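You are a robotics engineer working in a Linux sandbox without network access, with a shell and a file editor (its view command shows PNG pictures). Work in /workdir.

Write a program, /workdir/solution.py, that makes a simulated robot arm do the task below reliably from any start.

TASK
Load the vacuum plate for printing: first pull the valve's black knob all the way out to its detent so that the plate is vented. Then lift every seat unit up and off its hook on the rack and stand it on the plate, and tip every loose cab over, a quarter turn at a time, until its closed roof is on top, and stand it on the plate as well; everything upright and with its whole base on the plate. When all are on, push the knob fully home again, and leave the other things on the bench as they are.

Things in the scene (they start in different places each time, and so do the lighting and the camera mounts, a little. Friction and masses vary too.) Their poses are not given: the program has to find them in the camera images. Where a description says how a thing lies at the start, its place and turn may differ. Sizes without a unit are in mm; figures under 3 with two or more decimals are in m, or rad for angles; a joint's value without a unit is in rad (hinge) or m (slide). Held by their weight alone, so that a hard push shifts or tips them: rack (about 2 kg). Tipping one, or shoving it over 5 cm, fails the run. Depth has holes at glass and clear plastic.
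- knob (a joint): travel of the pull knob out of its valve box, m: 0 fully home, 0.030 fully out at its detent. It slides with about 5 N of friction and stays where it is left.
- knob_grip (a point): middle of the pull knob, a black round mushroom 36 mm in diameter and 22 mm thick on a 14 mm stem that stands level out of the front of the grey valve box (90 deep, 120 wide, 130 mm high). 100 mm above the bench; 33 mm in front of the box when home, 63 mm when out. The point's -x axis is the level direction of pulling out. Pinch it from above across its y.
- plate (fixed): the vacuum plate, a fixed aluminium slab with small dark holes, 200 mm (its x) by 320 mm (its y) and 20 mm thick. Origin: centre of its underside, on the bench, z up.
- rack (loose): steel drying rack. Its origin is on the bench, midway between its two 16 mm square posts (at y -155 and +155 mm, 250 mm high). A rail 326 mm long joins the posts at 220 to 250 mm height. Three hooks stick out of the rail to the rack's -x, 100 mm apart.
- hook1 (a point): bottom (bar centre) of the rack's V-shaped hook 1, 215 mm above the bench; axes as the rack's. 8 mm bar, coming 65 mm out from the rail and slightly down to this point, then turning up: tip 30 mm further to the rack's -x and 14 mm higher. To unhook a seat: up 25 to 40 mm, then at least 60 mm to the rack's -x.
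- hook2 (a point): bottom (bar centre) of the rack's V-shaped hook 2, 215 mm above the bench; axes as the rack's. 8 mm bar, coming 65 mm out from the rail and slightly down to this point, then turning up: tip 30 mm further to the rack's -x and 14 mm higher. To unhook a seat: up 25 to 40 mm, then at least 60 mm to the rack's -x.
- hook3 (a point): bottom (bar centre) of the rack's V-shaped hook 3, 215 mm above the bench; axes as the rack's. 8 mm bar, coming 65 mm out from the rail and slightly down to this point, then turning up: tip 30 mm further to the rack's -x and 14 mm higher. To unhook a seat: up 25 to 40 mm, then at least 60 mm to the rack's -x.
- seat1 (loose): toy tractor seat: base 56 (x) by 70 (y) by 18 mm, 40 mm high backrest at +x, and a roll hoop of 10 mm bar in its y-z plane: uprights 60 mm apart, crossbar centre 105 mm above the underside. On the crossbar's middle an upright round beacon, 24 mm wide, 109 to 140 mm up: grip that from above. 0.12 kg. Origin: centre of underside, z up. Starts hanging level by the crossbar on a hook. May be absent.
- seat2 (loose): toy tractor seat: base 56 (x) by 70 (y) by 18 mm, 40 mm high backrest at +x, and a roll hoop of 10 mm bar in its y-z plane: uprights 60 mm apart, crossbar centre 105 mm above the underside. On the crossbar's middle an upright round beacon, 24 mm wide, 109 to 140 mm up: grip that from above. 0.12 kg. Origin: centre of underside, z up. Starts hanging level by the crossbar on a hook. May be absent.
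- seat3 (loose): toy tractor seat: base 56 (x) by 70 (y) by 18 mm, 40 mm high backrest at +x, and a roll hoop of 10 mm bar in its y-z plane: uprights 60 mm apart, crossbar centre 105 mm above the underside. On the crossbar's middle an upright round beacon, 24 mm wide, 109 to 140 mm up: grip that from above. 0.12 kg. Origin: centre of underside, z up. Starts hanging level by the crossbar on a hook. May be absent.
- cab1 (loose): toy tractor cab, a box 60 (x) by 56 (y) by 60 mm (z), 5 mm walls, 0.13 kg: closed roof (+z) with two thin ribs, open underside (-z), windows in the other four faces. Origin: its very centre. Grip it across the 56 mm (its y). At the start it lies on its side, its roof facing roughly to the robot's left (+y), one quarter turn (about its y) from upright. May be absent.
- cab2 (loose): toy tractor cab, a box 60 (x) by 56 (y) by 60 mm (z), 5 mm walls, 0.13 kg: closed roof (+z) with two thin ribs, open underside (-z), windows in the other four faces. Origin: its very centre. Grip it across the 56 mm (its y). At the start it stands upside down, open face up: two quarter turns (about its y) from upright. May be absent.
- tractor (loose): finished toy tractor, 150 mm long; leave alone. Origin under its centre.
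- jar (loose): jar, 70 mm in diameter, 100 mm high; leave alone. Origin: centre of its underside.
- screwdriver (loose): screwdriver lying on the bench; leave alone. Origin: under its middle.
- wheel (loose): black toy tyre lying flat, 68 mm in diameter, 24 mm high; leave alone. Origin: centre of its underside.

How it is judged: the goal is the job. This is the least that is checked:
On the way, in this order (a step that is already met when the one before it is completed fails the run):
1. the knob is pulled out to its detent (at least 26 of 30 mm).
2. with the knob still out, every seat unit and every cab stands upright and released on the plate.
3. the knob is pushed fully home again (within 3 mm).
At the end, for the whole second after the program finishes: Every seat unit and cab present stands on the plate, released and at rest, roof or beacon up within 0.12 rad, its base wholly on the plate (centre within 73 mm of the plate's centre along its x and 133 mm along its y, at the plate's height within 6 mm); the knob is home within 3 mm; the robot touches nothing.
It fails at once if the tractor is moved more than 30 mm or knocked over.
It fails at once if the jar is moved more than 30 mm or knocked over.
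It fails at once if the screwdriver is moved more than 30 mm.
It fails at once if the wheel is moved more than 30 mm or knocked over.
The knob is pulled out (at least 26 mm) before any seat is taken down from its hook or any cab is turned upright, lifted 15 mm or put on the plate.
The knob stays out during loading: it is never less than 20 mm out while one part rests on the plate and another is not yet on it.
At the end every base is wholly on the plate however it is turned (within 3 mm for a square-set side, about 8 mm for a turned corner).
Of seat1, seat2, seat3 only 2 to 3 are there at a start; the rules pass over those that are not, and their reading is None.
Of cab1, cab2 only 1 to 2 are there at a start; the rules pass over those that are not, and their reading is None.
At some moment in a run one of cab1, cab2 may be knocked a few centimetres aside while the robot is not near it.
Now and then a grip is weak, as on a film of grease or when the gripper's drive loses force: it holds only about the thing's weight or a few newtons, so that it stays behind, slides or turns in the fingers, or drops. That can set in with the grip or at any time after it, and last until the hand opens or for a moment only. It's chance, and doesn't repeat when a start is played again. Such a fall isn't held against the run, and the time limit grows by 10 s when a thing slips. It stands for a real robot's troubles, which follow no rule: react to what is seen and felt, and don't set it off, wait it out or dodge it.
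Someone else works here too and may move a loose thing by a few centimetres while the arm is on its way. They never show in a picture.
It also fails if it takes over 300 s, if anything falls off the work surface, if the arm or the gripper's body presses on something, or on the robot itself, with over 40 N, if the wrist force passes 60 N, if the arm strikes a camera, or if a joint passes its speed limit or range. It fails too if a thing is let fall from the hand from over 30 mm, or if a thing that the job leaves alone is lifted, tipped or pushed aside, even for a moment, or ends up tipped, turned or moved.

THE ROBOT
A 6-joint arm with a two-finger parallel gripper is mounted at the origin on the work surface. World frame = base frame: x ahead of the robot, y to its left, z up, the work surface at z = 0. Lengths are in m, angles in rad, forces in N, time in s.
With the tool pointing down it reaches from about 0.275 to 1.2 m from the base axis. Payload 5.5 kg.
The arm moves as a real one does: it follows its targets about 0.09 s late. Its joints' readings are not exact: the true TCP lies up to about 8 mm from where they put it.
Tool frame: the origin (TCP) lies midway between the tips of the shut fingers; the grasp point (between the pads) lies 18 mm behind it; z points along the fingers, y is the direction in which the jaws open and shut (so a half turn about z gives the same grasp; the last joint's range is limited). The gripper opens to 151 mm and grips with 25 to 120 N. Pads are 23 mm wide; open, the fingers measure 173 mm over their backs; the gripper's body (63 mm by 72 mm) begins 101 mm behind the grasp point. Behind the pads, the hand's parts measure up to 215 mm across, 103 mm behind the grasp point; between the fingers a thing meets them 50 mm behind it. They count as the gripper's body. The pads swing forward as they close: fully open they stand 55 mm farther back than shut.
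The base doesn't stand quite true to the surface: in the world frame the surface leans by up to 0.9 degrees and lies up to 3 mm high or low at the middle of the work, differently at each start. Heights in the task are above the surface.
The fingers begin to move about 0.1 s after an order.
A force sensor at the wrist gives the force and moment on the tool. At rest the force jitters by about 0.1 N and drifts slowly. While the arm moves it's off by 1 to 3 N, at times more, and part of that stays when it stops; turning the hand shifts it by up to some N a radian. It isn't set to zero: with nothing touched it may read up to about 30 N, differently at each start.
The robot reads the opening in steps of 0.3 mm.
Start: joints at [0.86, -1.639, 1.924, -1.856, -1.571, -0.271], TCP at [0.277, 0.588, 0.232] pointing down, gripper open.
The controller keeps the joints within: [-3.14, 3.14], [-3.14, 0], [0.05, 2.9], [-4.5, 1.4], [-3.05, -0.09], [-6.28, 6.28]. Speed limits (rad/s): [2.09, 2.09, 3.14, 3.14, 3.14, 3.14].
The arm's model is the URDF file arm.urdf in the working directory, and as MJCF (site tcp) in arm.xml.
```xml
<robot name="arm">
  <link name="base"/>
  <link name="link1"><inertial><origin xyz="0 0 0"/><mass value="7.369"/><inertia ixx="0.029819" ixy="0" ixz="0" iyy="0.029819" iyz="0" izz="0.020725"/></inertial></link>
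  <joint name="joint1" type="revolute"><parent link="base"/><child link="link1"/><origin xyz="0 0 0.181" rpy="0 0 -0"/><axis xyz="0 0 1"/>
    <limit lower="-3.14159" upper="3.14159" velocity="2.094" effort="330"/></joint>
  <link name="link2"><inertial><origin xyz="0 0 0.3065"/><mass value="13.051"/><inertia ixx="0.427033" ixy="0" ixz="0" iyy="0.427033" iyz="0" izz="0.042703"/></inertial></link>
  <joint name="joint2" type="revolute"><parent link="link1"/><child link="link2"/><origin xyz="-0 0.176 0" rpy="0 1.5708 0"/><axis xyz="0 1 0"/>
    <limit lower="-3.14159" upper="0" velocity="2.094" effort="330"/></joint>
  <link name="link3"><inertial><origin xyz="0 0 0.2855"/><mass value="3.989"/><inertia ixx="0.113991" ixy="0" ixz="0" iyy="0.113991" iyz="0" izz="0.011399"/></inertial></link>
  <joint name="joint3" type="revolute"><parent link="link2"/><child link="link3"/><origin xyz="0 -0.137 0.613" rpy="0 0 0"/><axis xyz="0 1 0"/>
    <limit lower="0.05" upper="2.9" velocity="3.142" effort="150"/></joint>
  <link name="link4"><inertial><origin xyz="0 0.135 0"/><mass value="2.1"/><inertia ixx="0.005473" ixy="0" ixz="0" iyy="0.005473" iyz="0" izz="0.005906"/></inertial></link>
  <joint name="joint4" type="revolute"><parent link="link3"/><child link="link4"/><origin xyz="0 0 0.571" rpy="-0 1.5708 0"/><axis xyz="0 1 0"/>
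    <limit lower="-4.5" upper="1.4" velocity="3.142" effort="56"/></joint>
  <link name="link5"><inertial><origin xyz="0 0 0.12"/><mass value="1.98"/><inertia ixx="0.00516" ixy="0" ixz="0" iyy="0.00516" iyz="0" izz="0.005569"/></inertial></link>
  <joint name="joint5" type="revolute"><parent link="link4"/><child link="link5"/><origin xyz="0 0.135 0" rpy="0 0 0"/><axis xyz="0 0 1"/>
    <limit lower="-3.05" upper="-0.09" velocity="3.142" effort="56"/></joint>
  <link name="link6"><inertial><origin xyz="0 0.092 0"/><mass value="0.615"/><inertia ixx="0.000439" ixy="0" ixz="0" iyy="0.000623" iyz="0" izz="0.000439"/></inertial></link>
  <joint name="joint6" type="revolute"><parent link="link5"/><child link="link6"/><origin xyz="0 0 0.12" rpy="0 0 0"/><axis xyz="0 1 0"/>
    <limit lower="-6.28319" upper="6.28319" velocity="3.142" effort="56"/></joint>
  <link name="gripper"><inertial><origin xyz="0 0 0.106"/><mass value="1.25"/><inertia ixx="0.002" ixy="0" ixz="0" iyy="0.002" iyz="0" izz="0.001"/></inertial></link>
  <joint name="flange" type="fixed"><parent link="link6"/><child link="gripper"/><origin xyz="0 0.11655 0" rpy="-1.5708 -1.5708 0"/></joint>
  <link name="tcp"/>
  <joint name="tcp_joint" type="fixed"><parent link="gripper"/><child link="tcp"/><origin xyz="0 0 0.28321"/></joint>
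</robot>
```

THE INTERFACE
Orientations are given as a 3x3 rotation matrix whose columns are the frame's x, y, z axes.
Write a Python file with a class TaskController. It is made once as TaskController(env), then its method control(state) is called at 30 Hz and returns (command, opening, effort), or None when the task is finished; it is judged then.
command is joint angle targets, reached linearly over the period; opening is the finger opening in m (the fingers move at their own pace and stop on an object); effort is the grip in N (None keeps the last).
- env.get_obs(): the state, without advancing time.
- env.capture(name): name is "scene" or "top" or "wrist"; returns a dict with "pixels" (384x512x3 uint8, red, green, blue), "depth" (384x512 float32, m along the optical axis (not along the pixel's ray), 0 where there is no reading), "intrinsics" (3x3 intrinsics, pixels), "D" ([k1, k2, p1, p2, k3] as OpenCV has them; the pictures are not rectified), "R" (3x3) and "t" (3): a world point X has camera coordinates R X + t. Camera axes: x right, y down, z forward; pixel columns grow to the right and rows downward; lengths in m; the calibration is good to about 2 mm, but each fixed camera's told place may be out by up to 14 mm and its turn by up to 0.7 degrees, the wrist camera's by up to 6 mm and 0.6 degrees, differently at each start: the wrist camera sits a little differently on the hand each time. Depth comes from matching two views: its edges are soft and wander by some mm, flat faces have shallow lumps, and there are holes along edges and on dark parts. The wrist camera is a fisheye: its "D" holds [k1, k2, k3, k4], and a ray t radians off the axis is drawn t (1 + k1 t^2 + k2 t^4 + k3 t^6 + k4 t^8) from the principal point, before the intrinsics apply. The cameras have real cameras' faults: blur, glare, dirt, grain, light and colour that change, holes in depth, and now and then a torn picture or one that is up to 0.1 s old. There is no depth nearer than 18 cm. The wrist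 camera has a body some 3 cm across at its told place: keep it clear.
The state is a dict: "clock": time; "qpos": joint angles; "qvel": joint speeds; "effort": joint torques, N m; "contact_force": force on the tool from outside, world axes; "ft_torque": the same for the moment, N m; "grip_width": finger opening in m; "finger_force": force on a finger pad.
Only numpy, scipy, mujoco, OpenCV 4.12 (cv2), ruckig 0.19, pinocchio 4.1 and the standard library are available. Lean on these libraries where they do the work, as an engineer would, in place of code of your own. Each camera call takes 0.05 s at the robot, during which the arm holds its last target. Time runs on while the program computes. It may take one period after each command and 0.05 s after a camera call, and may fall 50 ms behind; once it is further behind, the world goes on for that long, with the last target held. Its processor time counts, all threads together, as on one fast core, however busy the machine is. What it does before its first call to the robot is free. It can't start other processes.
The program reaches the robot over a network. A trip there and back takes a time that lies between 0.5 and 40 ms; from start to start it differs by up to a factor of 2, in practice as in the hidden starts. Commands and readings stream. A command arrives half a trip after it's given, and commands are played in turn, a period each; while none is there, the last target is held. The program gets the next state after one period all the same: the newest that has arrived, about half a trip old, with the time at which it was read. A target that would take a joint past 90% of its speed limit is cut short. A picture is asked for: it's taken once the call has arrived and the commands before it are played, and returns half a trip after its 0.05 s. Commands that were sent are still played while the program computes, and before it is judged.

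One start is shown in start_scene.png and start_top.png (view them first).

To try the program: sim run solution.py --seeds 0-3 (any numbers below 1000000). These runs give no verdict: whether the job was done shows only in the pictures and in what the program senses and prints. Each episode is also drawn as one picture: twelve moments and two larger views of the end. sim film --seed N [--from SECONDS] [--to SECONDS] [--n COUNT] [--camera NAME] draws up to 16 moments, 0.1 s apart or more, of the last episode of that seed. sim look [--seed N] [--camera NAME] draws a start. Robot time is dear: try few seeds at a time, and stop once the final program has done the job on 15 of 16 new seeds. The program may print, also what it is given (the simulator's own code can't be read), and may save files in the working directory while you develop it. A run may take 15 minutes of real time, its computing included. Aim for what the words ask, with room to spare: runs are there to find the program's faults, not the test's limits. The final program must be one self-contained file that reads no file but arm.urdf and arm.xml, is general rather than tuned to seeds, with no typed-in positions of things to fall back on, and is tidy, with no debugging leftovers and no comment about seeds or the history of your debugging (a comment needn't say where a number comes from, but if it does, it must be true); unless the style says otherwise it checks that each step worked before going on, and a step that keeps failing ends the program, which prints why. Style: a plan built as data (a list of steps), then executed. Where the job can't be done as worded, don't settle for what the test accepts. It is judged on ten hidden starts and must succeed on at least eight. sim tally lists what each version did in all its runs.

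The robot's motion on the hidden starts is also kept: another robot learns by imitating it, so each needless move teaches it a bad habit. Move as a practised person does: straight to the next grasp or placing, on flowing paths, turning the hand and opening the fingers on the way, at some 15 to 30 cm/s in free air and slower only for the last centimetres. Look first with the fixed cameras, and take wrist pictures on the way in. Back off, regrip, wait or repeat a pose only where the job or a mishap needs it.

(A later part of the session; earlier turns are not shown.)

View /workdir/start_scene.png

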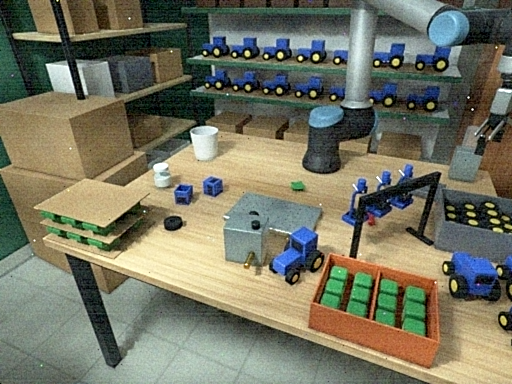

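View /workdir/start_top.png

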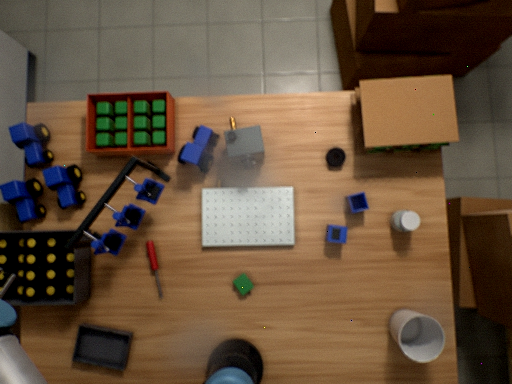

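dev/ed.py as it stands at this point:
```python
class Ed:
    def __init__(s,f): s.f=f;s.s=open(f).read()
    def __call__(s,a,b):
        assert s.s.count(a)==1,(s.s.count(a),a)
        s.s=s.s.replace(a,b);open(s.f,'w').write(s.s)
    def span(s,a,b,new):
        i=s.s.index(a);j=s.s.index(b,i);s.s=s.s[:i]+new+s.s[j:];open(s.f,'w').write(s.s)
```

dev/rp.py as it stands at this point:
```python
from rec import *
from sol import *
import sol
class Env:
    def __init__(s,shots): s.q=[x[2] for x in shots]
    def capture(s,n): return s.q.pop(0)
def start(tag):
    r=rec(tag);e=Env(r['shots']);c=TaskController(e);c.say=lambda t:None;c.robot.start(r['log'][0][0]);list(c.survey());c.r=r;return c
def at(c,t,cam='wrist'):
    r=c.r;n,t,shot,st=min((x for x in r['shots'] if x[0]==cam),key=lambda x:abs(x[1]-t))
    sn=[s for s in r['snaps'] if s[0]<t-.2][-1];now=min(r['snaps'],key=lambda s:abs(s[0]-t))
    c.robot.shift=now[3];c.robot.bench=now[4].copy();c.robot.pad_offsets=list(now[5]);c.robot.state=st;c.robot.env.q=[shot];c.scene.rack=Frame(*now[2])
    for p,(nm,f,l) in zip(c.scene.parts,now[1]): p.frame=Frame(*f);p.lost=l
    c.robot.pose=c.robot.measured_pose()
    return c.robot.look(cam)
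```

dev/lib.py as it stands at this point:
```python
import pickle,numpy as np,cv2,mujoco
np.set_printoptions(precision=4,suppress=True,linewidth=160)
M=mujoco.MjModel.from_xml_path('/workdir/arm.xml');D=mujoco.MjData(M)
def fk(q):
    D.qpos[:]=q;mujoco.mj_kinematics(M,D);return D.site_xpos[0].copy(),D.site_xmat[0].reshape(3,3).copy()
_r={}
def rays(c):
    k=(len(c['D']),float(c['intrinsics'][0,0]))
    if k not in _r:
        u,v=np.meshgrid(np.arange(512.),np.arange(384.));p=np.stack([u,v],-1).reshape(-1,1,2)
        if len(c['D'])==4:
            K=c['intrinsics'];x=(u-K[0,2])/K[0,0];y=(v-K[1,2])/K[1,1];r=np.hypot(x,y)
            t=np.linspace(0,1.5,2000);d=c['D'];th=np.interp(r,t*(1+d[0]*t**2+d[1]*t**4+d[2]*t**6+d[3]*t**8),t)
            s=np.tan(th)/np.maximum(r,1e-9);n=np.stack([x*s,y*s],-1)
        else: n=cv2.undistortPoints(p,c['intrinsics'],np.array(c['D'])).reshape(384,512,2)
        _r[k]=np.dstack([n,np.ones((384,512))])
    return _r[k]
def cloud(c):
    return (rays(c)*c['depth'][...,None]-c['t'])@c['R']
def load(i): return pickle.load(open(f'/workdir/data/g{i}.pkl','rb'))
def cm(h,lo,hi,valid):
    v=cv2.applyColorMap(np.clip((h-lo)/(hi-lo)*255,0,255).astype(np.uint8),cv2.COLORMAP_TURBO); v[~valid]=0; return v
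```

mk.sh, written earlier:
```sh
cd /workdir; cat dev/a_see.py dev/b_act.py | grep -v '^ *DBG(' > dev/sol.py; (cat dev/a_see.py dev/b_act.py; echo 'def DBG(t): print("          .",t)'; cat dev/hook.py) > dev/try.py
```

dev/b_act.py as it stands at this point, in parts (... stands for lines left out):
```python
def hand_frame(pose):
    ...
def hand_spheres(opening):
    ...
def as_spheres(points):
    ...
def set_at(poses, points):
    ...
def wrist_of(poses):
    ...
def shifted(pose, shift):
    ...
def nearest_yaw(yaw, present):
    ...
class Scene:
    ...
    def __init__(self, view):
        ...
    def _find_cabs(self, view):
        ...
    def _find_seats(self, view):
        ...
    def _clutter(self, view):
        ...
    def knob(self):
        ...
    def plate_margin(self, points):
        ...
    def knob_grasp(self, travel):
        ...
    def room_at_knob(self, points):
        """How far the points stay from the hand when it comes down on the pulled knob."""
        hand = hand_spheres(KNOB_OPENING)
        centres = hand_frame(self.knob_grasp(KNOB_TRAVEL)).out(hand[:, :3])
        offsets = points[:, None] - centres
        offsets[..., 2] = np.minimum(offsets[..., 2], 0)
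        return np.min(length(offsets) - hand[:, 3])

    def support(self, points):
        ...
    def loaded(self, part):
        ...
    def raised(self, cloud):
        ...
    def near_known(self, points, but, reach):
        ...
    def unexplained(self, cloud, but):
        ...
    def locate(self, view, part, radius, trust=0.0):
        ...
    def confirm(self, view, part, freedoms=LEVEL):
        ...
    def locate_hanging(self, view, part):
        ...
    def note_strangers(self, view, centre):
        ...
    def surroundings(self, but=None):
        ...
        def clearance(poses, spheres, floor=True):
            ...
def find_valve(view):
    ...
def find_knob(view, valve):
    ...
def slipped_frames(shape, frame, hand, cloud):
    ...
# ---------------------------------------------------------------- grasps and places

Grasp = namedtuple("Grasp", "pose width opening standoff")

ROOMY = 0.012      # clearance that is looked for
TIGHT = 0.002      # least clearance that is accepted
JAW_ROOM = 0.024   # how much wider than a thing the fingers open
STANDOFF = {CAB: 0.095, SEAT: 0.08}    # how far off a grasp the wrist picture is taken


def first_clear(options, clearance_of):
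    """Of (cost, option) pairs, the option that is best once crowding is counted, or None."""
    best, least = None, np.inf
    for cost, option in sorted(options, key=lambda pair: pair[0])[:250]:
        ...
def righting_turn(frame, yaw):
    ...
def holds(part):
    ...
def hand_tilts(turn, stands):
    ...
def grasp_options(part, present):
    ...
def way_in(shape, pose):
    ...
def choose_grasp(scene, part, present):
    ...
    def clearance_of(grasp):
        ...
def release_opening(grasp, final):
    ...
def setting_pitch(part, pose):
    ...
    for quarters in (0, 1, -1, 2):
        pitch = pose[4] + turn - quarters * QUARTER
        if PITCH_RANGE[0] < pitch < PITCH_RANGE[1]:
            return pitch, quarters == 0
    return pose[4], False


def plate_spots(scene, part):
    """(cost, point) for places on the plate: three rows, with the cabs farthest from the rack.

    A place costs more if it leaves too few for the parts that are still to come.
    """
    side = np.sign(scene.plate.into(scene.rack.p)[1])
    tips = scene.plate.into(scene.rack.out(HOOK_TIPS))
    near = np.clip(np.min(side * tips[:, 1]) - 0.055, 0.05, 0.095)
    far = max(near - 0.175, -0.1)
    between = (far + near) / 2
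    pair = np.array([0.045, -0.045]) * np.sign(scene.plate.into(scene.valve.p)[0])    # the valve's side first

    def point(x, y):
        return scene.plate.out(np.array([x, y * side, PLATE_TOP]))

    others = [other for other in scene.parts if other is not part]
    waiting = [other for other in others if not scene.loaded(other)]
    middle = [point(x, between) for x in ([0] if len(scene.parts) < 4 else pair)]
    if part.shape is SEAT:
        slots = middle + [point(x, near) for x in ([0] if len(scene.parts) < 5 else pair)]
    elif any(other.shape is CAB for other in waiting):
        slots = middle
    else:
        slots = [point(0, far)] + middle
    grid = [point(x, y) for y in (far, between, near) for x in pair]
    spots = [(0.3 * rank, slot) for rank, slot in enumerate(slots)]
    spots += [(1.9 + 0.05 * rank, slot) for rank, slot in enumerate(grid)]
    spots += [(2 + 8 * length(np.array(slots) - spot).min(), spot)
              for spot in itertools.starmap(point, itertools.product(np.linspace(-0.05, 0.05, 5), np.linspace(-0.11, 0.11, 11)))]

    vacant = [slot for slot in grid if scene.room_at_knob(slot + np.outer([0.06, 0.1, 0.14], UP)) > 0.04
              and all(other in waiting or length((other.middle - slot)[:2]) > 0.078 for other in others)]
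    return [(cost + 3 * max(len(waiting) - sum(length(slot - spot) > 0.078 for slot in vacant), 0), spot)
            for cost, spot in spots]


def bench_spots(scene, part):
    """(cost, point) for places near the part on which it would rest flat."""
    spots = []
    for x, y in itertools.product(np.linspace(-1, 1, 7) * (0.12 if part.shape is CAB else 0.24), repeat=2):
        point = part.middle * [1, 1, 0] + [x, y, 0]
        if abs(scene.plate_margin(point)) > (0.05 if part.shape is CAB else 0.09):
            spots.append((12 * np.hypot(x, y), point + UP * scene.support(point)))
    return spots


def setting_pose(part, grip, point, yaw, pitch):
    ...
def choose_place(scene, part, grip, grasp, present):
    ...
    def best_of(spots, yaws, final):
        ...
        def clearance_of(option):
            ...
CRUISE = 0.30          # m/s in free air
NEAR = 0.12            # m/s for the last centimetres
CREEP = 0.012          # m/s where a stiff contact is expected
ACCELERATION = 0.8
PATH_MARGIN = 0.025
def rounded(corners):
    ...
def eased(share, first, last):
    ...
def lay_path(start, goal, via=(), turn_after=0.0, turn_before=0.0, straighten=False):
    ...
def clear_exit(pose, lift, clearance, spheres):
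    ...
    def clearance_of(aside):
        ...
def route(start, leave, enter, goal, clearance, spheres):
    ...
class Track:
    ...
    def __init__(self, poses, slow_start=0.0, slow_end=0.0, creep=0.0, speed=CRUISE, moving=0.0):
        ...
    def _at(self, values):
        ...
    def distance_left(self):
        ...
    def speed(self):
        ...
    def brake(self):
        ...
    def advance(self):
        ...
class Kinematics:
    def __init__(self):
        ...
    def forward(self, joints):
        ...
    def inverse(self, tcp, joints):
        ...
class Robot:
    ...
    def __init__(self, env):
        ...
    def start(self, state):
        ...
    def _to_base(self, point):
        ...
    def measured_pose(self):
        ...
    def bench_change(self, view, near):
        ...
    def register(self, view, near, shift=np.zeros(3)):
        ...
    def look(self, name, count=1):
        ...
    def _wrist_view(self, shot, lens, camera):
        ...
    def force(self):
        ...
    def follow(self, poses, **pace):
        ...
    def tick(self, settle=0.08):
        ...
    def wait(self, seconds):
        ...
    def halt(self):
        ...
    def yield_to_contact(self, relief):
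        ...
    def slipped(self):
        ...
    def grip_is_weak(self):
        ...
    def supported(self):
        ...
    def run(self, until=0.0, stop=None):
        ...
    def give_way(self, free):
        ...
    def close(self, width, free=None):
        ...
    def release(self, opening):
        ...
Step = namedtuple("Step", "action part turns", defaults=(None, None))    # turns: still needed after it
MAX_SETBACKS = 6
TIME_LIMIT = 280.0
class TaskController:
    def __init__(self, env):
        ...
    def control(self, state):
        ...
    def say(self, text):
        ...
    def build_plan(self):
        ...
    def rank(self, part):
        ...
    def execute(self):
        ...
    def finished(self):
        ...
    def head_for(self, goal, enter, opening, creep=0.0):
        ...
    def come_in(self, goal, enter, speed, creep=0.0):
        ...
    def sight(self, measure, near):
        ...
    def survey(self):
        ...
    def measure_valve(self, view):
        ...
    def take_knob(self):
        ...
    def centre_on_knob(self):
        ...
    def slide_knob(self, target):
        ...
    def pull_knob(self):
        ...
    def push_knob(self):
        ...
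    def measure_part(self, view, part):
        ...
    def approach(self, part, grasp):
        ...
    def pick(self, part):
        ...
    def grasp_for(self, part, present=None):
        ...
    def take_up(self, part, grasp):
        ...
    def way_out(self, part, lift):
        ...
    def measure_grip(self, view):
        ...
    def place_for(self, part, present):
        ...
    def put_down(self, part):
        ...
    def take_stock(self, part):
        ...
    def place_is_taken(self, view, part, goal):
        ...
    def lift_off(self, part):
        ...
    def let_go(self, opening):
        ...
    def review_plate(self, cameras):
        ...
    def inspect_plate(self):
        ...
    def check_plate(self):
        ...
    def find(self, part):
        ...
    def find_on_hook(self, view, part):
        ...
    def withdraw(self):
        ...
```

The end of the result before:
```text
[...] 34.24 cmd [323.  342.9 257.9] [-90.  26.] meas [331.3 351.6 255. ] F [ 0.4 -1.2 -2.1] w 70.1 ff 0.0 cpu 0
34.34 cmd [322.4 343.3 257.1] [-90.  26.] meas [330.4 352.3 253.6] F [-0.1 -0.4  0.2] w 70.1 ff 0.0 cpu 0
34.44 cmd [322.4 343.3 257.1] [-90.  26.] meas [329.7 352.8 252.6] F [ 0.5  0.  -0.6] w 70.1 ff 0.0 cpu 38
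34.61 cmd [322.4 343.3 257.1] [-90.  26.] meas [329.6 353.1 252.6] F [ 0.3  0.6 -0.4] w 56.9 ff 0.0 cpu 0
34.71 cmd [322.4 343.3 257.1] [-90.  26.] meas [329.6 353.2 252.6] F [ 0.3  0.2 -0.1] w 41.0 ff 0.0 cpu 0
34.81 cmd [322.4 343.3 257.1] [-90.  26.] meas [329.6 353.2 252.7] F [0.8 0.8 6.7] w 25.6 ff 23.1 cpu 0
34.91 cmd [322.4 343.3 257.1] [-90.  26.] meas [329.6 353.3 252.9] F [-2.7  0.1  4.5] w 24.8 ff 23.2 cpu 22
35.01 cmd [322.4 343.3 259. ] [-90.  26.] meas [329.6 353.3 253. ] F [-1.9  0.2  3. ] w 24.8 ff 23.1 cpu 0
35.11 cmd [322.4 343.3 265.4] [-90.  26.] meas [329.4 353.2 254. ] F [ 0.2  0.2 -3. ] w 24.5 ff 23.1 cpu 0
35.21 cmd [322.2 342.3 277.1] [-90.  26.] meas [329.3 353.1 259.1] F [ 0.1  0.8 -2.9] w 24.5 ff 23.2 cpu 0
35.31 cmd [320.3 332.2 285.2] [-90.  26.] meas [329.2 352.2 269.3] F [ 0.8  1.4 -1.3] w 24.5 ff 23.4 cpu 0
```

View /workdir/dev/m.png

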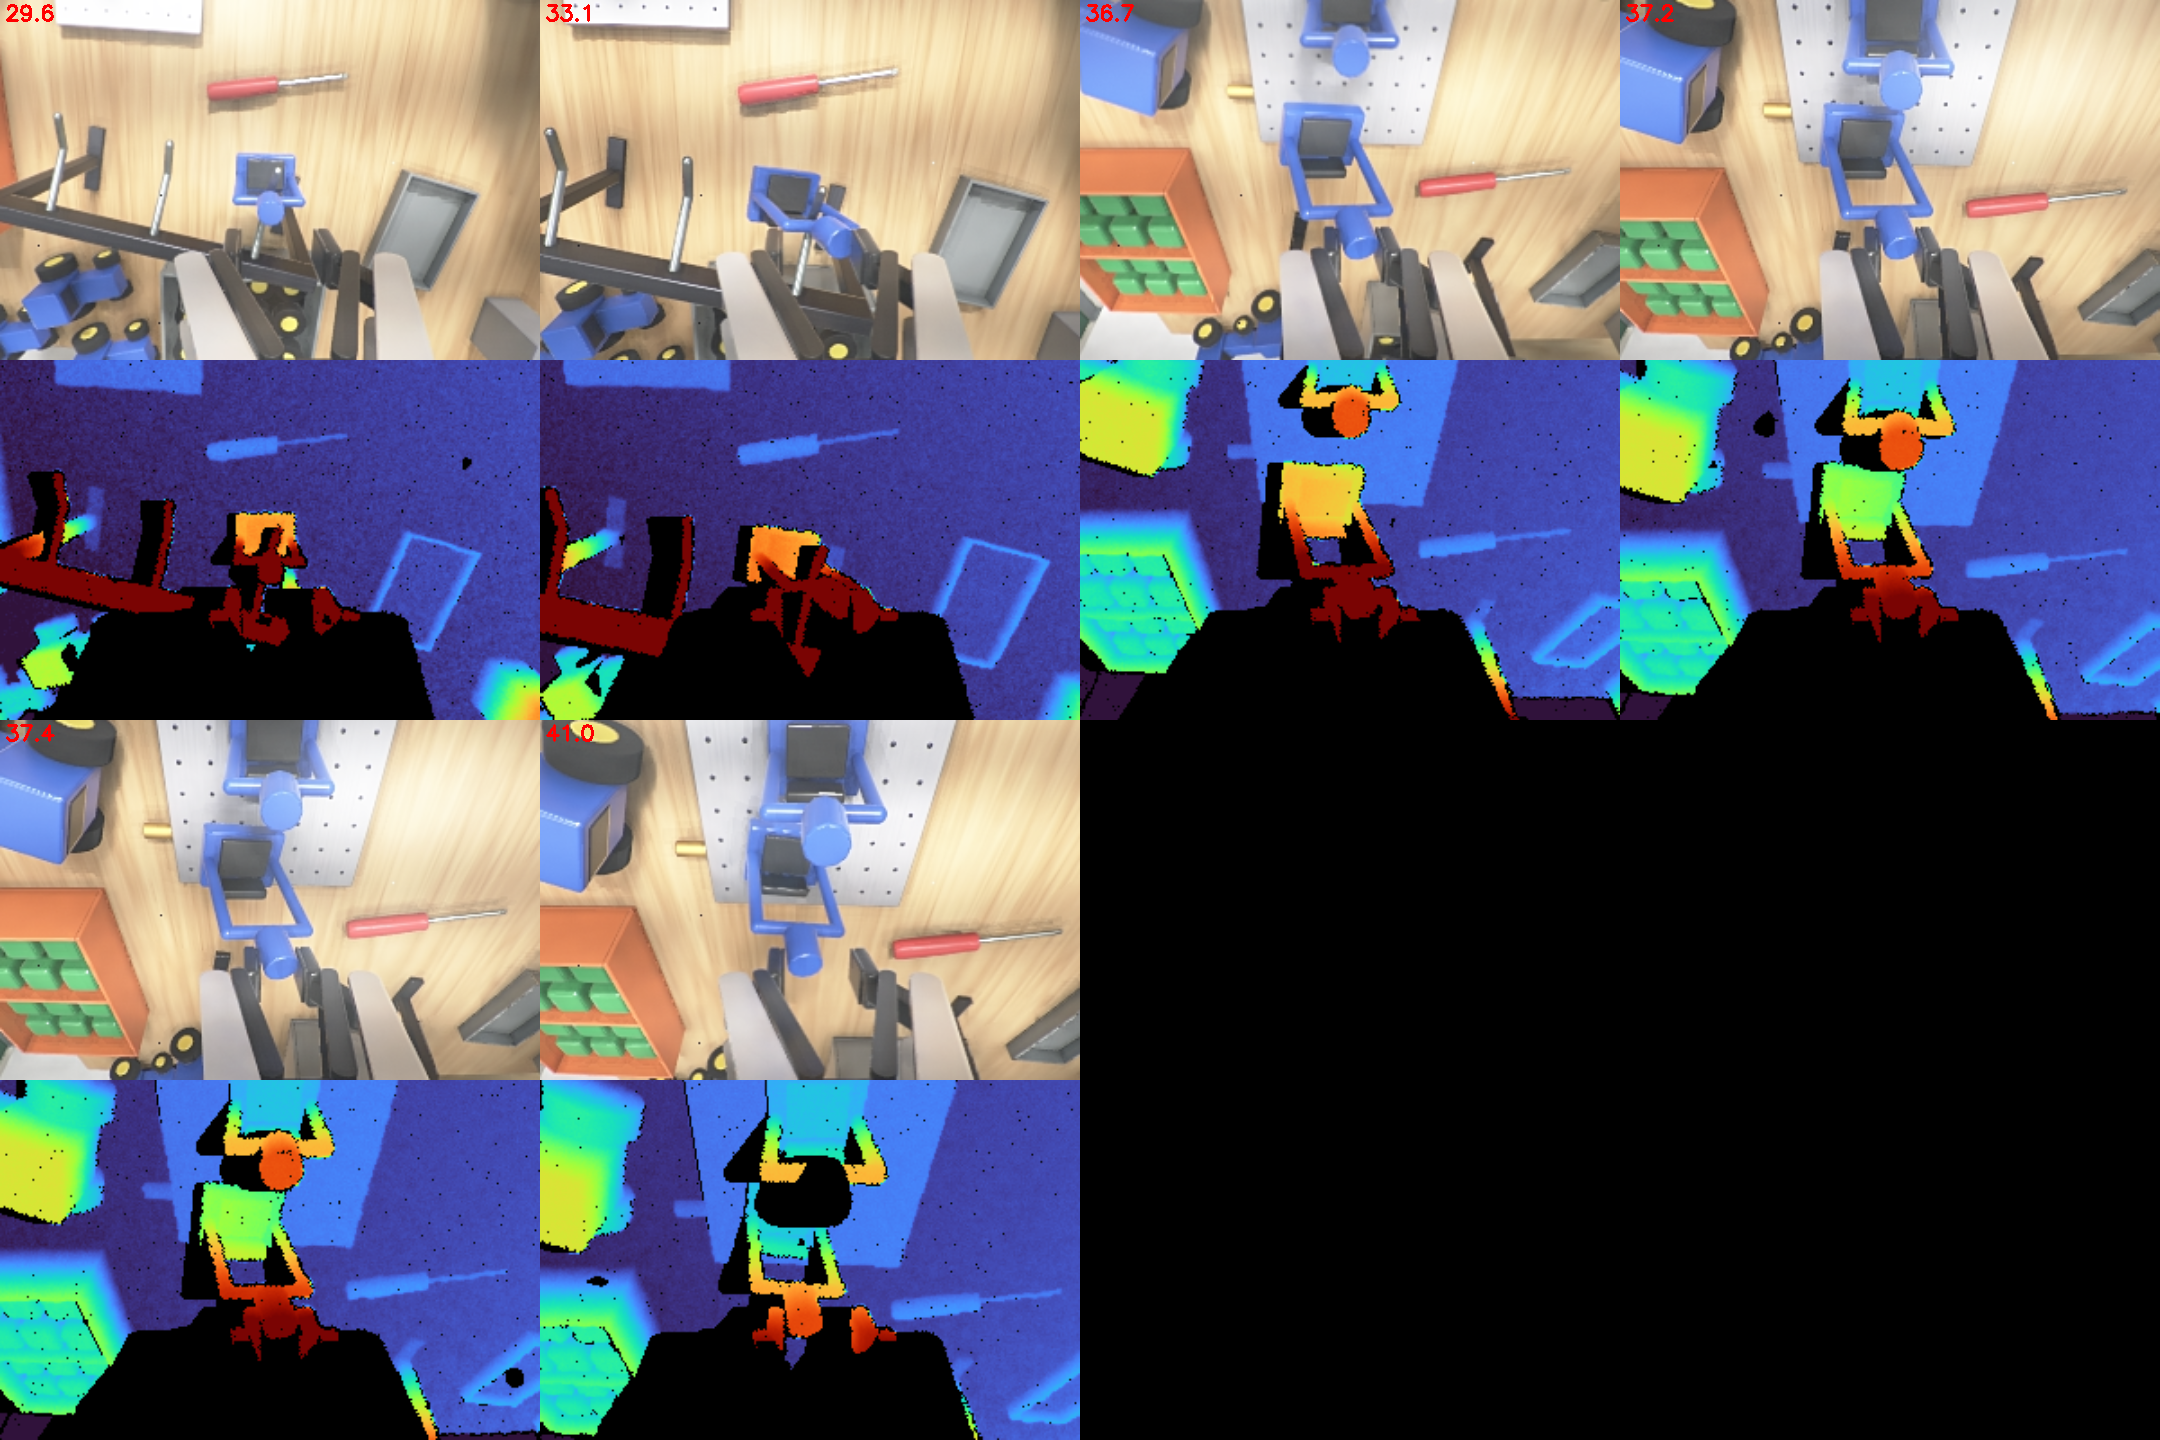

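```bash
cd /workdir; sh dev/mk.sh; awk 'length>120{print FNR": "$0}' dev/sol.py; python3 - <<'E'
import ast,re,collections
src=open('/workdir/dev/sol.py').read();t=ast.parse(src)
words=collections.Counter(re.findall(r'\w+',src))
for n in ast.walk(t):
    if isinstance(n,(ast.FunctionDef,ast.ClassDef)) and words[n.name]<2: print('unused def',n.name)
    if isinstance(n,ast.FunctionDef):
        st={x.id for x in ast.walk(n) if isinstance(x,ast.Name) and isinstance(x.ctx,ast.Store)}|{a.arg for a in n.args.args}
        ld={x.id for x in ast.walk(n) if isinstance(x,ast.Name) and isinstance(x.ctx,ast.Load)}
        if st-ld-{'_','self','cls'}: print(n.name,st-ld-{'_'})
    if isinstance(n,ast.Attribute) and isinstance(n.ctx,ast.Store) and words[n.attr]<2: print('attr',n.attr)
print([w for w,c in words.items() if c==1 and w.isupper() and len(w)>3])
E
grep -niE "seed|debug|DBG|todo\b" dev/sol.py; wc -l dev/sol.py
```

```text
660:                         frame = max(frame, frame.turned(rot_z(QUARTER), frame.p), key=lambda f: outline_contrast(view, f))
680:         points = points[(self.plate_margin(points) < -0.004) | (points[:, 2] > 2.5 * PLATE_TOP)]    # the shiny plate looks lumpy
815:         others, rack = (cKDTree(rows, balanced_tree=False) for rows in (np.vstack(points), self.rack.out(self.rack_points)))
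1006:               for spot in itertools.starmap(point, itertools.product(np.linspace(-0.05, 0.05, 5), np.linspace(-0.11, 0.11, 11)))]
1736:             spheres = np.vstack([hand_spheres(self.grasp.width), as_spheres(self.grip.out(thinned(part.shape.skin, 200)))])
1757:             other = best_fit(view, cloud, part.shape, list(slipped_frames(part.shape, frame, view.hand, cloud)), freedoms, 3)
unused def TaskController
unused def __matmul__
unused def control
attr target_position
attr control_interface
attr max_velocity
attr max_acceleration
attr max_jerk
['MORPH_GRADIENT', 'MORPH_CLOSE', 'WARP_INVERSE_MAP', 'BORDER_CONSTANT', 'DIST_L1']
1437:        todo = sorted((part for part in scene.parts if part is self.held or not scene.loaded(part)), key=self.rank)
1438:        plan = [Step("pull_knob")] if todo and self.knob_state != "out" else []
1439:        for part in todo:
1446:        if todo or self.knob_state != "home":
1921 dev/sol.py
```

```bash
cd /workdir/dev; cat > e.py <<'E'
from ed import *
R=Ed('b_act.py')
R('''                        frame = max(frame, frame.turned(rot_z(QUARTER), frame.p), key=lambda f: outline_contrast(view, f))
''','''                        crosswise = frame.turned(rot_z(QUARTER), frame.p)
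                        frame = max(frame, crosswise, key=lambda option: outline_contrast(view, option))
''')
R('''        points = points[(self.plate_margin(points) < -0.004) | (points[:, 2] > 2.5 * PLATE_TOP)]    # the shiny plate looks lumpy
''','''        depth_lumps = (self.plate_margin(points) > -0.004) & (points[:, 2] < 2.5 * PLATE_TOP)
        points = points[~depth_lumps]
''')
R('''        others, rack = (cKDTree(rows, balanced_tree=False) for rows in (np.vstack(points), self.rack.out(self.rack_points)))
''','''        others = cKDTree(np.vstack(points), balanced_tree=False)
        rack = cKDTree(self.rack.out(self.rack_points), balanced_tree=False)
''')
R('''    spots += [(2 + 8 * length(np.array(slots) - spot).min(), spot)
              for spot in itertools.starmap(point, itertools.product(np.linspace(-0.05, 0.05, 5), np.linspace(-0.11, 0.11, 11)))]
''','''    anywhere = [point(x, y) for x in np.linspace(-0.05, 0.05, 5) for y in np.linspace(-0.11, 0.11, 11)]
    spots += [(2 + 8 * length(np.array(slots) - spot).min(), spot) for spot in anywhere]
''')
R('''            spheres = np.vstack([hand_spheres(self.grasp.width), as_spheres(self.grip.out(thinned(part.shape.skin, 200)))])
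''','''            load = as_spheres(self.grip.out(thinned(part.shape.skin, 200)))
            spheres = np.vstack([hand_spheres(self.grasp.width), load])
''')
R('''            other = best_fit(view, cloud, part.shape, list(slipped_frames(part.shape, frame, view.hand, cloud)), freedoms, 3)
''','''            slipped = list(slipped_frames(part.shape, frame, view.hand, cloud))
            other = best_fit(view, cloud, part.shape, slipped, freedoms, 3)
''')
R("todo = sorted((part for part in scene.parts if part is self.held or not scene.loaded(part)), key=self.rank)","left = sorted((part for part in scene.parts if part is self.held or not scene.loaded(part)), key=self.rank)")
R('if todo and self','if left and self');R("for part in todo:","for part in left:");R("if todo or self","if left or self")
R('''    def pick(self, part):
''','''    def pick(self, part):
        """Take hold of the part; while the fingers close, the top camera checks the plate."""
''')
E
python3 e.py; cd ..; sh dev/mk.sh; cp dev/sol.py solution.py; python3 dev/t3.py 1 12 | grep -c True; sim run solution.py --seeds 100-103 | tee dev/final1.txt | grep -vE "s  (pick|put down): (cab|seat) [0-9]$|withdraw$|check plate$|survey$|printed"
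```

```text
9
seed 100: ran (45.27 s, 0.24 s of it while the program computed)
  peaks (forces smoothed over 0.04 s; joint_speed as a share of its limit): {'wrist_N': 17.66, 'joint_speed': 0.64}; upsets: ['cab2 knocked at 22.5 s']
       0.0 s  found cab 1 (2 turns), seat 1 (0 turns), seat 2 (0 turns)
       0.0 s  pull knob
       6.9 s  knob moved 30.1 mm, end stop felt, seen 29.4 mm out
      26.9 s  put down: seat 1: the grip went weak
      26.9 s  find: seat 1
      27.3 s  seat 1 is at [0.585 0.111 0.119], 0 turns from upright
      37.4 s  push knob
      42.3 s  knob moved 30.2 mm, end stop felt, seen 0.2 mm out
      43.8 s  done
seed 101: ran (56.01 s, 0.17 s of it while the program computed)
  peaks (forces smoothed over 0.04 s; joint_speed as a share of its limit): {'wrist_N': 20.06, 'joint_speed': 0.68}; upsets: ['cab2 knocked at 34.5 s']
       0.0 s  found cab 1 (2 turns), seat 1 (0 turns), seat 2 (0 turns), seat 3 (0 turns)
       0.0 s  pull knob
       6.7 s  knob moved 29.9 mm, end stop felt, seen 29.3 mm out
      35.6 s  pick: seat 3: cab 1 is no longer in its place on the plate
      43.9 s  put down: cab 1: it does not stand on the plate
      46.1 s  put down: cab 1: it does not stand on the plate
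      48.3 s  put down: cab 1: it does not stand on the plate
      50.4 s  put down: cab 1: it does not stand on the plate
      52.5 s  put down: cab 1: it does not stand on the plate
      54.6 s  put down: cab 1: it does not stand on the plate
      54.6 s  giving up: 'put down: cab 1' has failed 6 times, last because it does not stand on the plate
seed 102: ran (48.16 s, 0.12 s of it while the program computed)
  peaks (forces smoothed over 0.04 s; joint_speed as a share of its limit): {'wrist_N': 19.18, 'joint_speed': 0.59}; upsets: ['cab2 was moved 26 mm at 5.0 s']
       0.0 s  found cab 1 (2 turns), seat 1 (0 turns), seat 2 (0 turns), seat 3 (0 turns)
       0.0 s  pull knob
       7.4 s  knob moved 29.7 mm, end stop felt, seen 28.8 mm out
      40.5 s  push knob
      45.2 s  knob moved 30.3 mm, end stop felt, seen 0.3 mm out
      46.7 s  done
seed 103: ran (34.84 s, 0.17 s of it while the program computed)
  peaks (forces smoothed over 0.04 s; joint_speed as a share of its limit): {'wrist_N': 18.19, 'joint_speed': 0.58}; upsets: ['cab1 was moved 18 mm at 4.3 s']
       0.0 s  found cab 1 (1 turns), seat 1 (0 turns), seat 2 (0 turns)
       0.0 s  pull knob
       7.2 s  knob moved 30.2 mm, end stop felt, seen 29.7 mm out
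      27.1 s  push knob
      31.9 s  knob moved 30.3 mm, end stop felt, seen 0.3 mm out
      33.4 s  done
seed 100 drawn, picture: /workdir/pics/film_84_100.png
seed 101 drawn, picture: /workdir/pics/film_84_101.png
seed 102 drawn, picture: /workdir/pics/film_84_102.png
seed 103 drawn, picture: /workdir/pics/film_84_103.png
4 run
```

View /workdir/pics/film_84_101.png

```bash
cd /workdir; sed -n '/^seed 101/,/^seed 102/p' dev/final1.txt | tail -22
```

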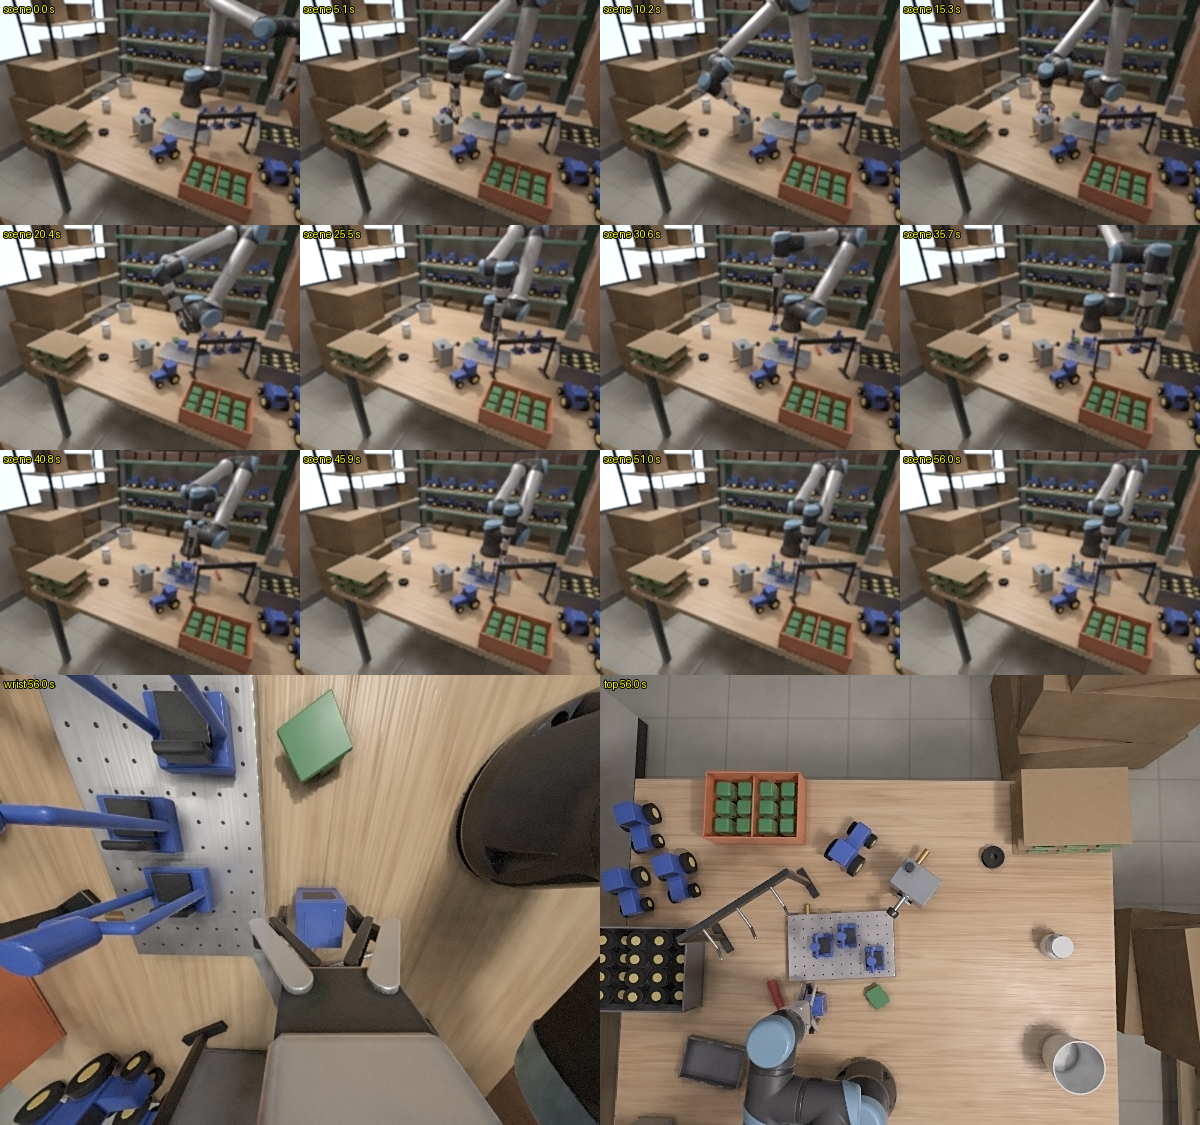

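```text
      39.5 s  pick: cab 1
      42.0 s  put down: cab 1
      43.9 s  put down: cab 1: it does not stand on the plate
      43.9 s  pick: cab 1
      44.6 s  put down: cab 1
      46.1 s  put down: cab 1: it does not stand on the plate
      46.1 s  pick: cab 1
      46.7 s  put down: cab 1
      48.3 s  put down: cab 1: it does not stand on the plate
      48.3 s  pick: cab 1
      48.9 s  put down: cab 1
      50.4 s  put down: cab 1: it does not stand on the plate
      50.4 s  pick: cab 1
      51.0 s  put down: cab 1
      52.5 s  put down: cab 1: it does not stand on the plate
      52.5 s  pick: cab 1
      53.1 s  put down: cab 1
      54.6 s  put down: cab 1: it does not stand on the plate
      54.6 s  giving up: 'put down: cab 1' has failed 6 times, last because it does not stand on the plate
seed 102: ran (48.16 s, 0.12 s of it while the program computed)
seed 101 drawn, picture: /workdir/pics/film_84_101.png
seed 102 drawn, picture: /workdir/pics/film_84_102.png
```

```bash
cd /workdir; sim run dev/try.py --seeds 101 > dev/out.txt; grep -vE "bench|bears|review|touched|grip score|hanging" dev/out.txt | cut -c1-150
```

```text
seed 101: ran (57.22 s, 0.14 s of it while the program computed)
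  peaks (forces smoothed over 0.04 s; joint_speed as a share of its limit): {'wrist_N': 18.24, 'joint_speed': 0.67}; upsets: ['cab2 knocked at 34.5 s'
  printed:
       0.0 s  survey
              . survey cab [ 0.37 -0.25  0.03] n 198 h 0.046 b 0.44 S 0.58
       0.0 s  found cab 1 (2 turns), seat 1 (0 turns), seat 2 (0 turns), seat 3 (0 turns)
       0.0 s  pull knob
              . knob closed, F [-2.6  1.1  5.4]
       6.7 s  knob moved 29.7 mm, end stop felt, seen 29.5 mm out
       6.7 s  pick: cab 1
              . locate cab 1 0.85 n 1582 d [-0.002  0.002  0.   ] up [ 0.  0. -1.]
      11.0 s  put down: cab 1
              . place [-0.076 -0.321  0.   ] [-154.   47.]
              . confirm cab 1 0.90 n 2500 d [-0.0005 -0.0002  0.    ]
      13.7 s  pick: cab 1
      15.8 s  put down: cab 1
              . place [-0.045 -0.025  0.02 ] [-87.  44.]
              . confirm cab 1 0.91 n 2500 d [-0.0006 -0.0004  0.    ]
      19.4 s  pick: seat 1
              . confirm cab 1 0.60 n 423 d [ 0.0009 -0.0005  0.    ]
      22.8 s  put down: seat 1
              . place [-0.    0.05  0.02] [-87.   1.]
              . confirm seat 1 0.84 n 1349 d [0.0013 0.0007 0.    ]
      25.5 s  pick: seat 2
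              . confirm cab 1 0.60 n 436 d [ 0.0017 -0.0001  0.    ]
      28.4 s  put down: seat 2
              . place [-0.045 -0.1    0.02 ] [-87.   0.]
              . confirm seat 2 0.85 n 1822 d [ 0.0013 -0.0002  0.    ]
      32.2 s  pick: seat 3
              . locate cab 1 0.62 n 449 d [-0.049  0.02   0.   ] up [-0.  0.  1.]
      35.6 s  pick: seat 3: cab 1 is no longer in its place on the plate
      35.6 s  put down: seat 3
              . place [ 0.025 -0.022  0.02 ] [-87.   0.]
              . confirm seat 3 0.86 n 1157 d [ 0.0013 -0.0003 -0.    ]
      39.5 s  pick: cab 1
              . locate cab 1 0.86 n 1311 d [-0.003 -0.002  0.   ] up [-0.  0.  1.]
      42.1 s  put down: cab 1
              . place [-0.171  0.081  0.   ] [-87.  -0.]
              . confirm cab 1 0.91 n 2500 d [-0.0002 -0.0001  0.    ]
      44.0 s  put down: cab 1: it does not stand on the plate
      44.0 s  pick: cab 1
      44.6 s  put down: cab 1
              . place [-0.171  0.081  0.   ] [-87.   0.]
              . confirm cab 1 0.91 n 2500 d [-0.     -0.0001  0.    ]
      46.1 s  put down: cab 1: it does not stand on the plate
      46.1 s  pick: cab 1
      46.7 s  put down: cab 1
              . place [-0.171  0.08   0.   ] [-87.   0.]
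              . confirm cab 1 0.90 n 2500 d [-0.0012 -0.0001  0.    ]
      48.3 s  put down: cab 1: it does not stand on the plate
      48.3 s  pick: cab 1
      48.9 s  put down: cab 1
              . place [-0.172  0.08   0.   ] [-87.  -0.]
              . confirm cab 1 0.91 n 2500 d [-0.     -0.0001  0.    ]
      50.4 s  put down: cab 1: it does not stand on the plate
      50.4 s  pick: cab 1
      51.0 s  put down: cab 1
      53.3 s  put down: cab 1: the grip went weak
      53.3 s  find: cab 1
              . locate cab 1 0.92 n 3292 d [0. 0. 0.] up [0. 0. 1.]
      53.7 s  cab 1 is at [0.253 0.146 0.03 ], 0 turns from upright
      53.7 s  pick: cab 1
      54.3 s  put down: cab 1
              . place [-0.172  0.08   0.   ] [-87.   0.]
              . confirm cab 1 0.91 n 2500 d [ 0.0006 -0.      0.    ]
      55.8 s  put down: cab 1: it does not stand on the plate
      55.8 s  giving up: 'put down: cab 1' has failed 6 times, last because it does not stand on the plate
    WEAK [51.2] maxcpu [(147, 54.3), (158, 35.6), (167, 42.1), (346, 0.0)]
    REC 0353fba9 [-0.0034  0.0011 -0.0014] 10
seed 101 drawn, picture: /workdir/pics/film_85_101.png
1 run
```

```bash
cd /workdir/dev; cat > e.py <<'E'
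from ed import *
R=Ed('b_act.py')
R.span("def plate_spots(scene, part):","def bench_spots",'''def apart_from(sites, site):
    """The sites, in the plate's x and y, that leave room for a part at this one."""
    return sites[np.abs(sites - site).max(axis=1) > PART_SPACING]


def capacity(sites):
    """How many parts fit on these sites, filling them in order."""
    return 1 + capacity(apart_from(sites, sites[0])) if len(sites) else 0


def plate_spots(scene, part):
    """(cost, point) for places on the plate: three rows, with the cabs farthest from the rack.

    A place costs more if it leaves too little room for the parts that are still to come.
    """
    plate = scene.plate
    if plate.into(scene.rack.p)[1] < 0:
        plate = plate.turned(rot_z(np.pi), plate.p)
    tips = plate.into(scene.rack.out(HOOK_TIPS))[:, :2]

    def point(site):
        return plate.out(np.append(site, PLATE_TOP))

    def is_open(site):
        column = point(site) + np.outer([0.06, 0.1, 0.14], UP)
        return length(tips - site).min() > 0.065 and scene.room_at_knob(column) > 0.04

    sites = np.array([(x, y) for y in np.linspace(-0.11, 0.11, 23) for x in (-0.05, 0.05, -0.025, 0.025, 0)])
    near = min([0.095] + [y - 0.01 for x, y in sites if length(tips - [x, y]).min() < 0.065])
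    near = max(near, 0.055)
    far = max(near - 0.175, -0.105)
    pair = np.array([0.045, -0.045]) * np.sign(plate.into(scene.valve.p)[0])    # the valve's side first
    others = [other for other in scene.parts if other is not part]
    waiting = [other for other in others if not scene.loaded(other)]
    middle = [(x, (far + near) / 2) for x in ([0] if len(scene.parts) < 4 else pair)]
    if part.shape is SEAT:
        slots = middle + [(x, near) for x in ([0] if len(scene.parts) < 5 else pair)]
    elif any(other.shape is CAB for other in waiting):
        slots = middle
    else:
        slots = [(0, far)] + middle
    grid = [(x, y) for y in (far, (far + near) / 2, near) for x in pair]
    spots = [(0.3 * rank, slot) for rank, slot in enumerate(slots)]
    spots += [(1.9 + 0.05 * rank, slot) for rank, slot in enumerate(grid)]
    spots += [(2.2 + 8 * length(grid - site).min(), site) for site in sites]

    vacant = sites[[is_open(site) for site in sites]]
    for other in others:
        if other not in waiting:
            vacant = apart_from(vacant, plate.into(other.middle)[:2])
    return [(cost + 3 * max(len(waiting) - capacity(apart_from(vacant, site)), 0), point(site)) for cost, site in spots]


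''')
R("STANDOFF = {","PART_SPACING = 0.074    # least distance between the middles of parts on the plate\nSTANDOFF = {")
R('''        """How far the points stay from the hand when it comes down on the pulled knob."""
        hand = hand_spheres(KNOB_OPENING)
        centres = hand_frame(self.knob_grasp(KNOB_TRAVEL)).out(hand[:, :3])
        offsets = points[:, None] - centres
        offsets[..., 2] = np.minimum(offsets[..., 2], 0)
        return np.min(length(offsets) - hand[:, 3])''','''        """How far each set of points stays from the hand when it comes down on the pulled knob."""
        hand = hand_spheres(KNOB_OPENING)
        centres = hand_frame(self.knob_grasp(KNOB_TRAVEL)).out(hand[:, :3])
        offsets = points[..., None, :] - centres
        offsets[..., 2] = np.minimum(offsets[..., 2], 0)
        return np.min(length(offsets) - hand[:, 3], axis=(-2, -1))''')
R.span("    def is_open(site):","    far = max(",'''    sites = np.array([(x, y) for y in np.linspace(-0.11, 0.11, 23) for x in (-0.05, 0.05, -0.025, 0.025, 0)])
    under_hooks = length(sites[:, None] - tips).min(axis=1) < 0.065
    hoops = np.array([point(site) for site in sites])[:, None] + np.outer([0.06, 0.1, 0.14], UP)
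    vacant = sites[~under_hooks & (scene.room_at_knob(hoops) > 0.04)]

    near = max(np.min(sites[under_hooks, 1] - 0.01, initial=0.095), 0.055)
''')
R("    vacant = sites[[is_open(site) for site in sites]]\n","")
E
python3 e.py; cd ..; sh dev/mk.sh; cat > dev/t12.py <<'E'
from rp import *
from lib import load
import copy,time,sys
np.set_printoptions(precision=3,suppress=True,linewidth=200)
class E2:
    def __init__(s,g): s.g=g;s.n=Counter()
    def capture(s,n): s.n[n]+=1;return s.g[n][s.n[n]%3]
def move(c,p,pres):
    sc=c.scene
    for k in range(4):
        gr=choose_grasp(sc,p,pres)
        if gr is None: raise Mishap('no grasp')
        c.robot.pose=pres;c.head_for(gr.pose,-hand_frame(gr.pose).R[:,2]*gr.standoff,gr.opening);c.robot.state=dict(c.robot.state,grip_width=gr.width)
        c.robot.pose=gr.pose;c.take_up(p,gr);c.leave=c.way_out(p,.04);t=time.process_time();pt,goal=c.place_for(p,gr.pose);T.append(time.process_time()-t);c.head_for(goal,.08*UP,gr.width)
        p.frame=hand_frame(goal)@c.grip;c.held=None;c.leave=[.07*UP];pres=goal
        if sc.loaded(p): return pres
    raise Mishap('no place')
def pen(sc,p):
    return any(o is not p and not o.hanging and o.shape.distance(o.frame.into(p.frame.out(p.shape.skin[::3]))).min()<.001 for o in sc.parts)
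rng=np.random.default_rng(0);T=[];tot=Counter()
for i in list(range(40))+['0353fba9']:
    if isinstance(i,int): g=load(i);c=TaskController(E2(g));c.say=lambda t:None;c.robot.start(g['st']);list(c.survey())
    else: c=start(i)
    sc=c.scene;sc.knob_travel=.03;pres=sc.knob_grasp(.03);order=[s.part for s in c.build_plan() if s.action=='put_down' and s.turns==0];states=[]
    try:
        for p in order: states.append(([q.frame for q in sc.parts],pres));pres=move(c,p,pres)
    except Mishap as m: print(i,'FAIL',p.name,m);continue
    lay=[(p.name[0],*(sc.plate.into(p.frame.p)[:2]*1000).round().astype(int).tolist()) for p in order];final=[q.frame for q in sc.parts];res=[]
    for trial in range(6):
        last=trial%2   # knock before the last seat is set down, or after
        for q,f in zip(sc.parts,states[-1][0] if last else final): q.frame=f
        cab=rng.choice([p for p in order if p.shape is CAB]);f0=cab.frame
        for _ in range(200):
            d=rot_z(rng.uniform(0,7))[:,0]*rng.uniform(.03,.08);ok=True
            for s in (.3,.6,1):
                cab.frame=f0.moved(s*d);ok&=not pen(sc,cab)
            if sc.plate_margin(cab.frame.p)<0:
                cab.frame=cab.frame.moved(d/length(d)*.04-.02*UP);ok&=sc.plate_margin(cab.frame.out(CAB_CORNERS)).max()<0 and sc.clutter.query(cab.frame.out(CAB.outline))[0].min()>.006
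            if ok and not sc.loaded(cab): break
        else: continue
        c.held=None;c.leave=[.07*UP]
        try:
            pr=pres
            if last: pr=move(c,order[-1],states[-1][1])
            move(c,cab,pr);res.append('ok')
        except Mishap as m: res.append(str(m)[-8:])
    tot.update(res);print(i,lay,[r for r in res if r!='ok'])
print(tot,np.percentile(T,[50,90,99]))
E
python3 dev/t12.py
```

```text
0 [('c', 0, -8), ('s', 0, -95), ('s', 45, 80)] []
1 [('c', -45, 8), ('c', 0, -80), ('s', 45, 8), ('s', 0, 95)] []
2 [('c', -45, 8), ('c', 0, -80), ('s', 45, 8), ('s', 0, 95)] ['no grasp']
3 [('c', -45, 7), ('c', 0, -80), ('s', 45, 8), ('s', 0, 95)] []
4 [('c', 0, 80), ('s', -45, -8), ('s', 45, -8), ('s', 0, -95)] []
5 [('c', 45, -8), ('c', 0, 80), ('s', -45, -8), ('s', 0, -95)] []
6 [('c', 0, -80), ('s', 0, 8), ('s', 0, 95)] []
7 [('c', 0, 80), ('s', 0, -8), ('s', 0, -95)] []
8 [('c', -45, -7), ('s', 45, -8), ('s', 0, -95), ('s', 45, 80)] []
9 [('c', 0, 80), ('s', 0, -7), ('s', 0, -95)] []
10 [('c', 0, 80), ('s', -45, -7), ('s', 45, -8), ('s', 0, -95)] []
11 [('c', 45, -25), ('c', 0, -105), ('s', -45, -25), ('s', 45, 55), ('s', -45, 55)] []
12 [('c', -45, -8), ('c', 0, 80), ('s', 45, -8), ('s', -45, -95), ('s', 45, -95)] []
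13 [('c', -45, 8), ('c', 0, -80), ('s', 45, 95), ('s', -45, 95)] []
14 [('c', 0, 8), ('s', 0, 95), ('s', -45, -80)] []
15 [('c', 0, 80), ('s', -45, -8), ('s', 45, -8), ('s', 0, -95)] []
16 [('c', -45, -2), ('c', 0, 85), ('s', 45, -3), ('s', -45, -90), ('s', 45, -90)] []
17 [('c', 45, 8), ('c', 0, -80), ('s', -45, 8), ('s', 45, 95), ('s', -45, 95)] []
18 [('c', -45, -8), ('s', 45, -8), ('s', 0, -95), ('s', -45, 80)] []
19 [('c', 0, 80), ('s', 0, -8), ('s', 0, -95)] []
20 [('c', 45, -8), ('c', 0, 80), ('s', -45, -8), ('s', 0, -95)] []
21 [('c', -45, -8), ('c', 0, 80), ('s', 45, -8), ('s', -45, -95), ('s', 45, -95)] []
22 [('c', -45, -8), ('c', 0, 80), ('s', 45, -8), ('s', -45, -95), ('s', 45, -95)] []
23 [('c', -45, -8), ('c', 0, 80), ('s', 45, -8), ('s', 0, -95)] []
24 [('c', 0, -80), ('s', 45, 8), ('s', -45, 8), ('s', 0, 95)] []
25 [('c', 0, 80), ('s', 45, -8), ('s', 45, -95), ('s', -50, -110)] []
26 [('c', 0, -105), ('s', 45, -17), ('s', -45, -17), ('s', 0, 70)] []
27 [('c', 0, -80), ('s', -45, 8), ('s', 45, 95), ('s', -45, 95)] []
28 [('c', 0, -105), ('s', 45, -25), ('s', -45, -25), ('s', 0, 55)] []
29 [('c', 0, -80), ('s', 45, 8), ('s', -45, 8), ('s', 0, 95)] []
30 [('c', 45, -8), ('c', 0, 80), ('s', -45, -95), ('s', -45, -7), ('s', 45, -95)] []
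31 [('c', 0, 80), ('s', -45, -7), ('s', 45, -8), ('s', 0, -95)] []
32 [('c', -45, -7), ('c', 0, 80), ('s', 45, -8), ('s', 0, -95)] []
33 [('c', 0, 80), ('s', 0, -8), ('s', 0, -95)] []
34 [('c', 0, 80), ('s', -45, -8), ('s', 45, -8), ('s', 0, -95)] []
35 [('c', 0, 80), ('s', 0, -8), ('s', 0, -95)] []
36 [('c', 0, 80), ('s', 0, -8), ('s', 0, -95)] []
37 [('c', 0, -80), ('s', 0, 8), ('s', 0, 95)] []
38 [('c', -45, 7), ('c', 0, 95), ('s', 45, 7), ('s', -45, -80), ('s', 45, -80)] []
39 [('c', 45, -8), ('s', -45, -7), ('s', 0, -95), ('s', -45, 80)] []
0353fba9 [('c', -45, -25), ('s', 45, -25), ('s', 0, 55), ('s', -45, -105)] []
Counter({'ok': 245, 'no grasp': 1}) [0.014 0.044 0.093]
```

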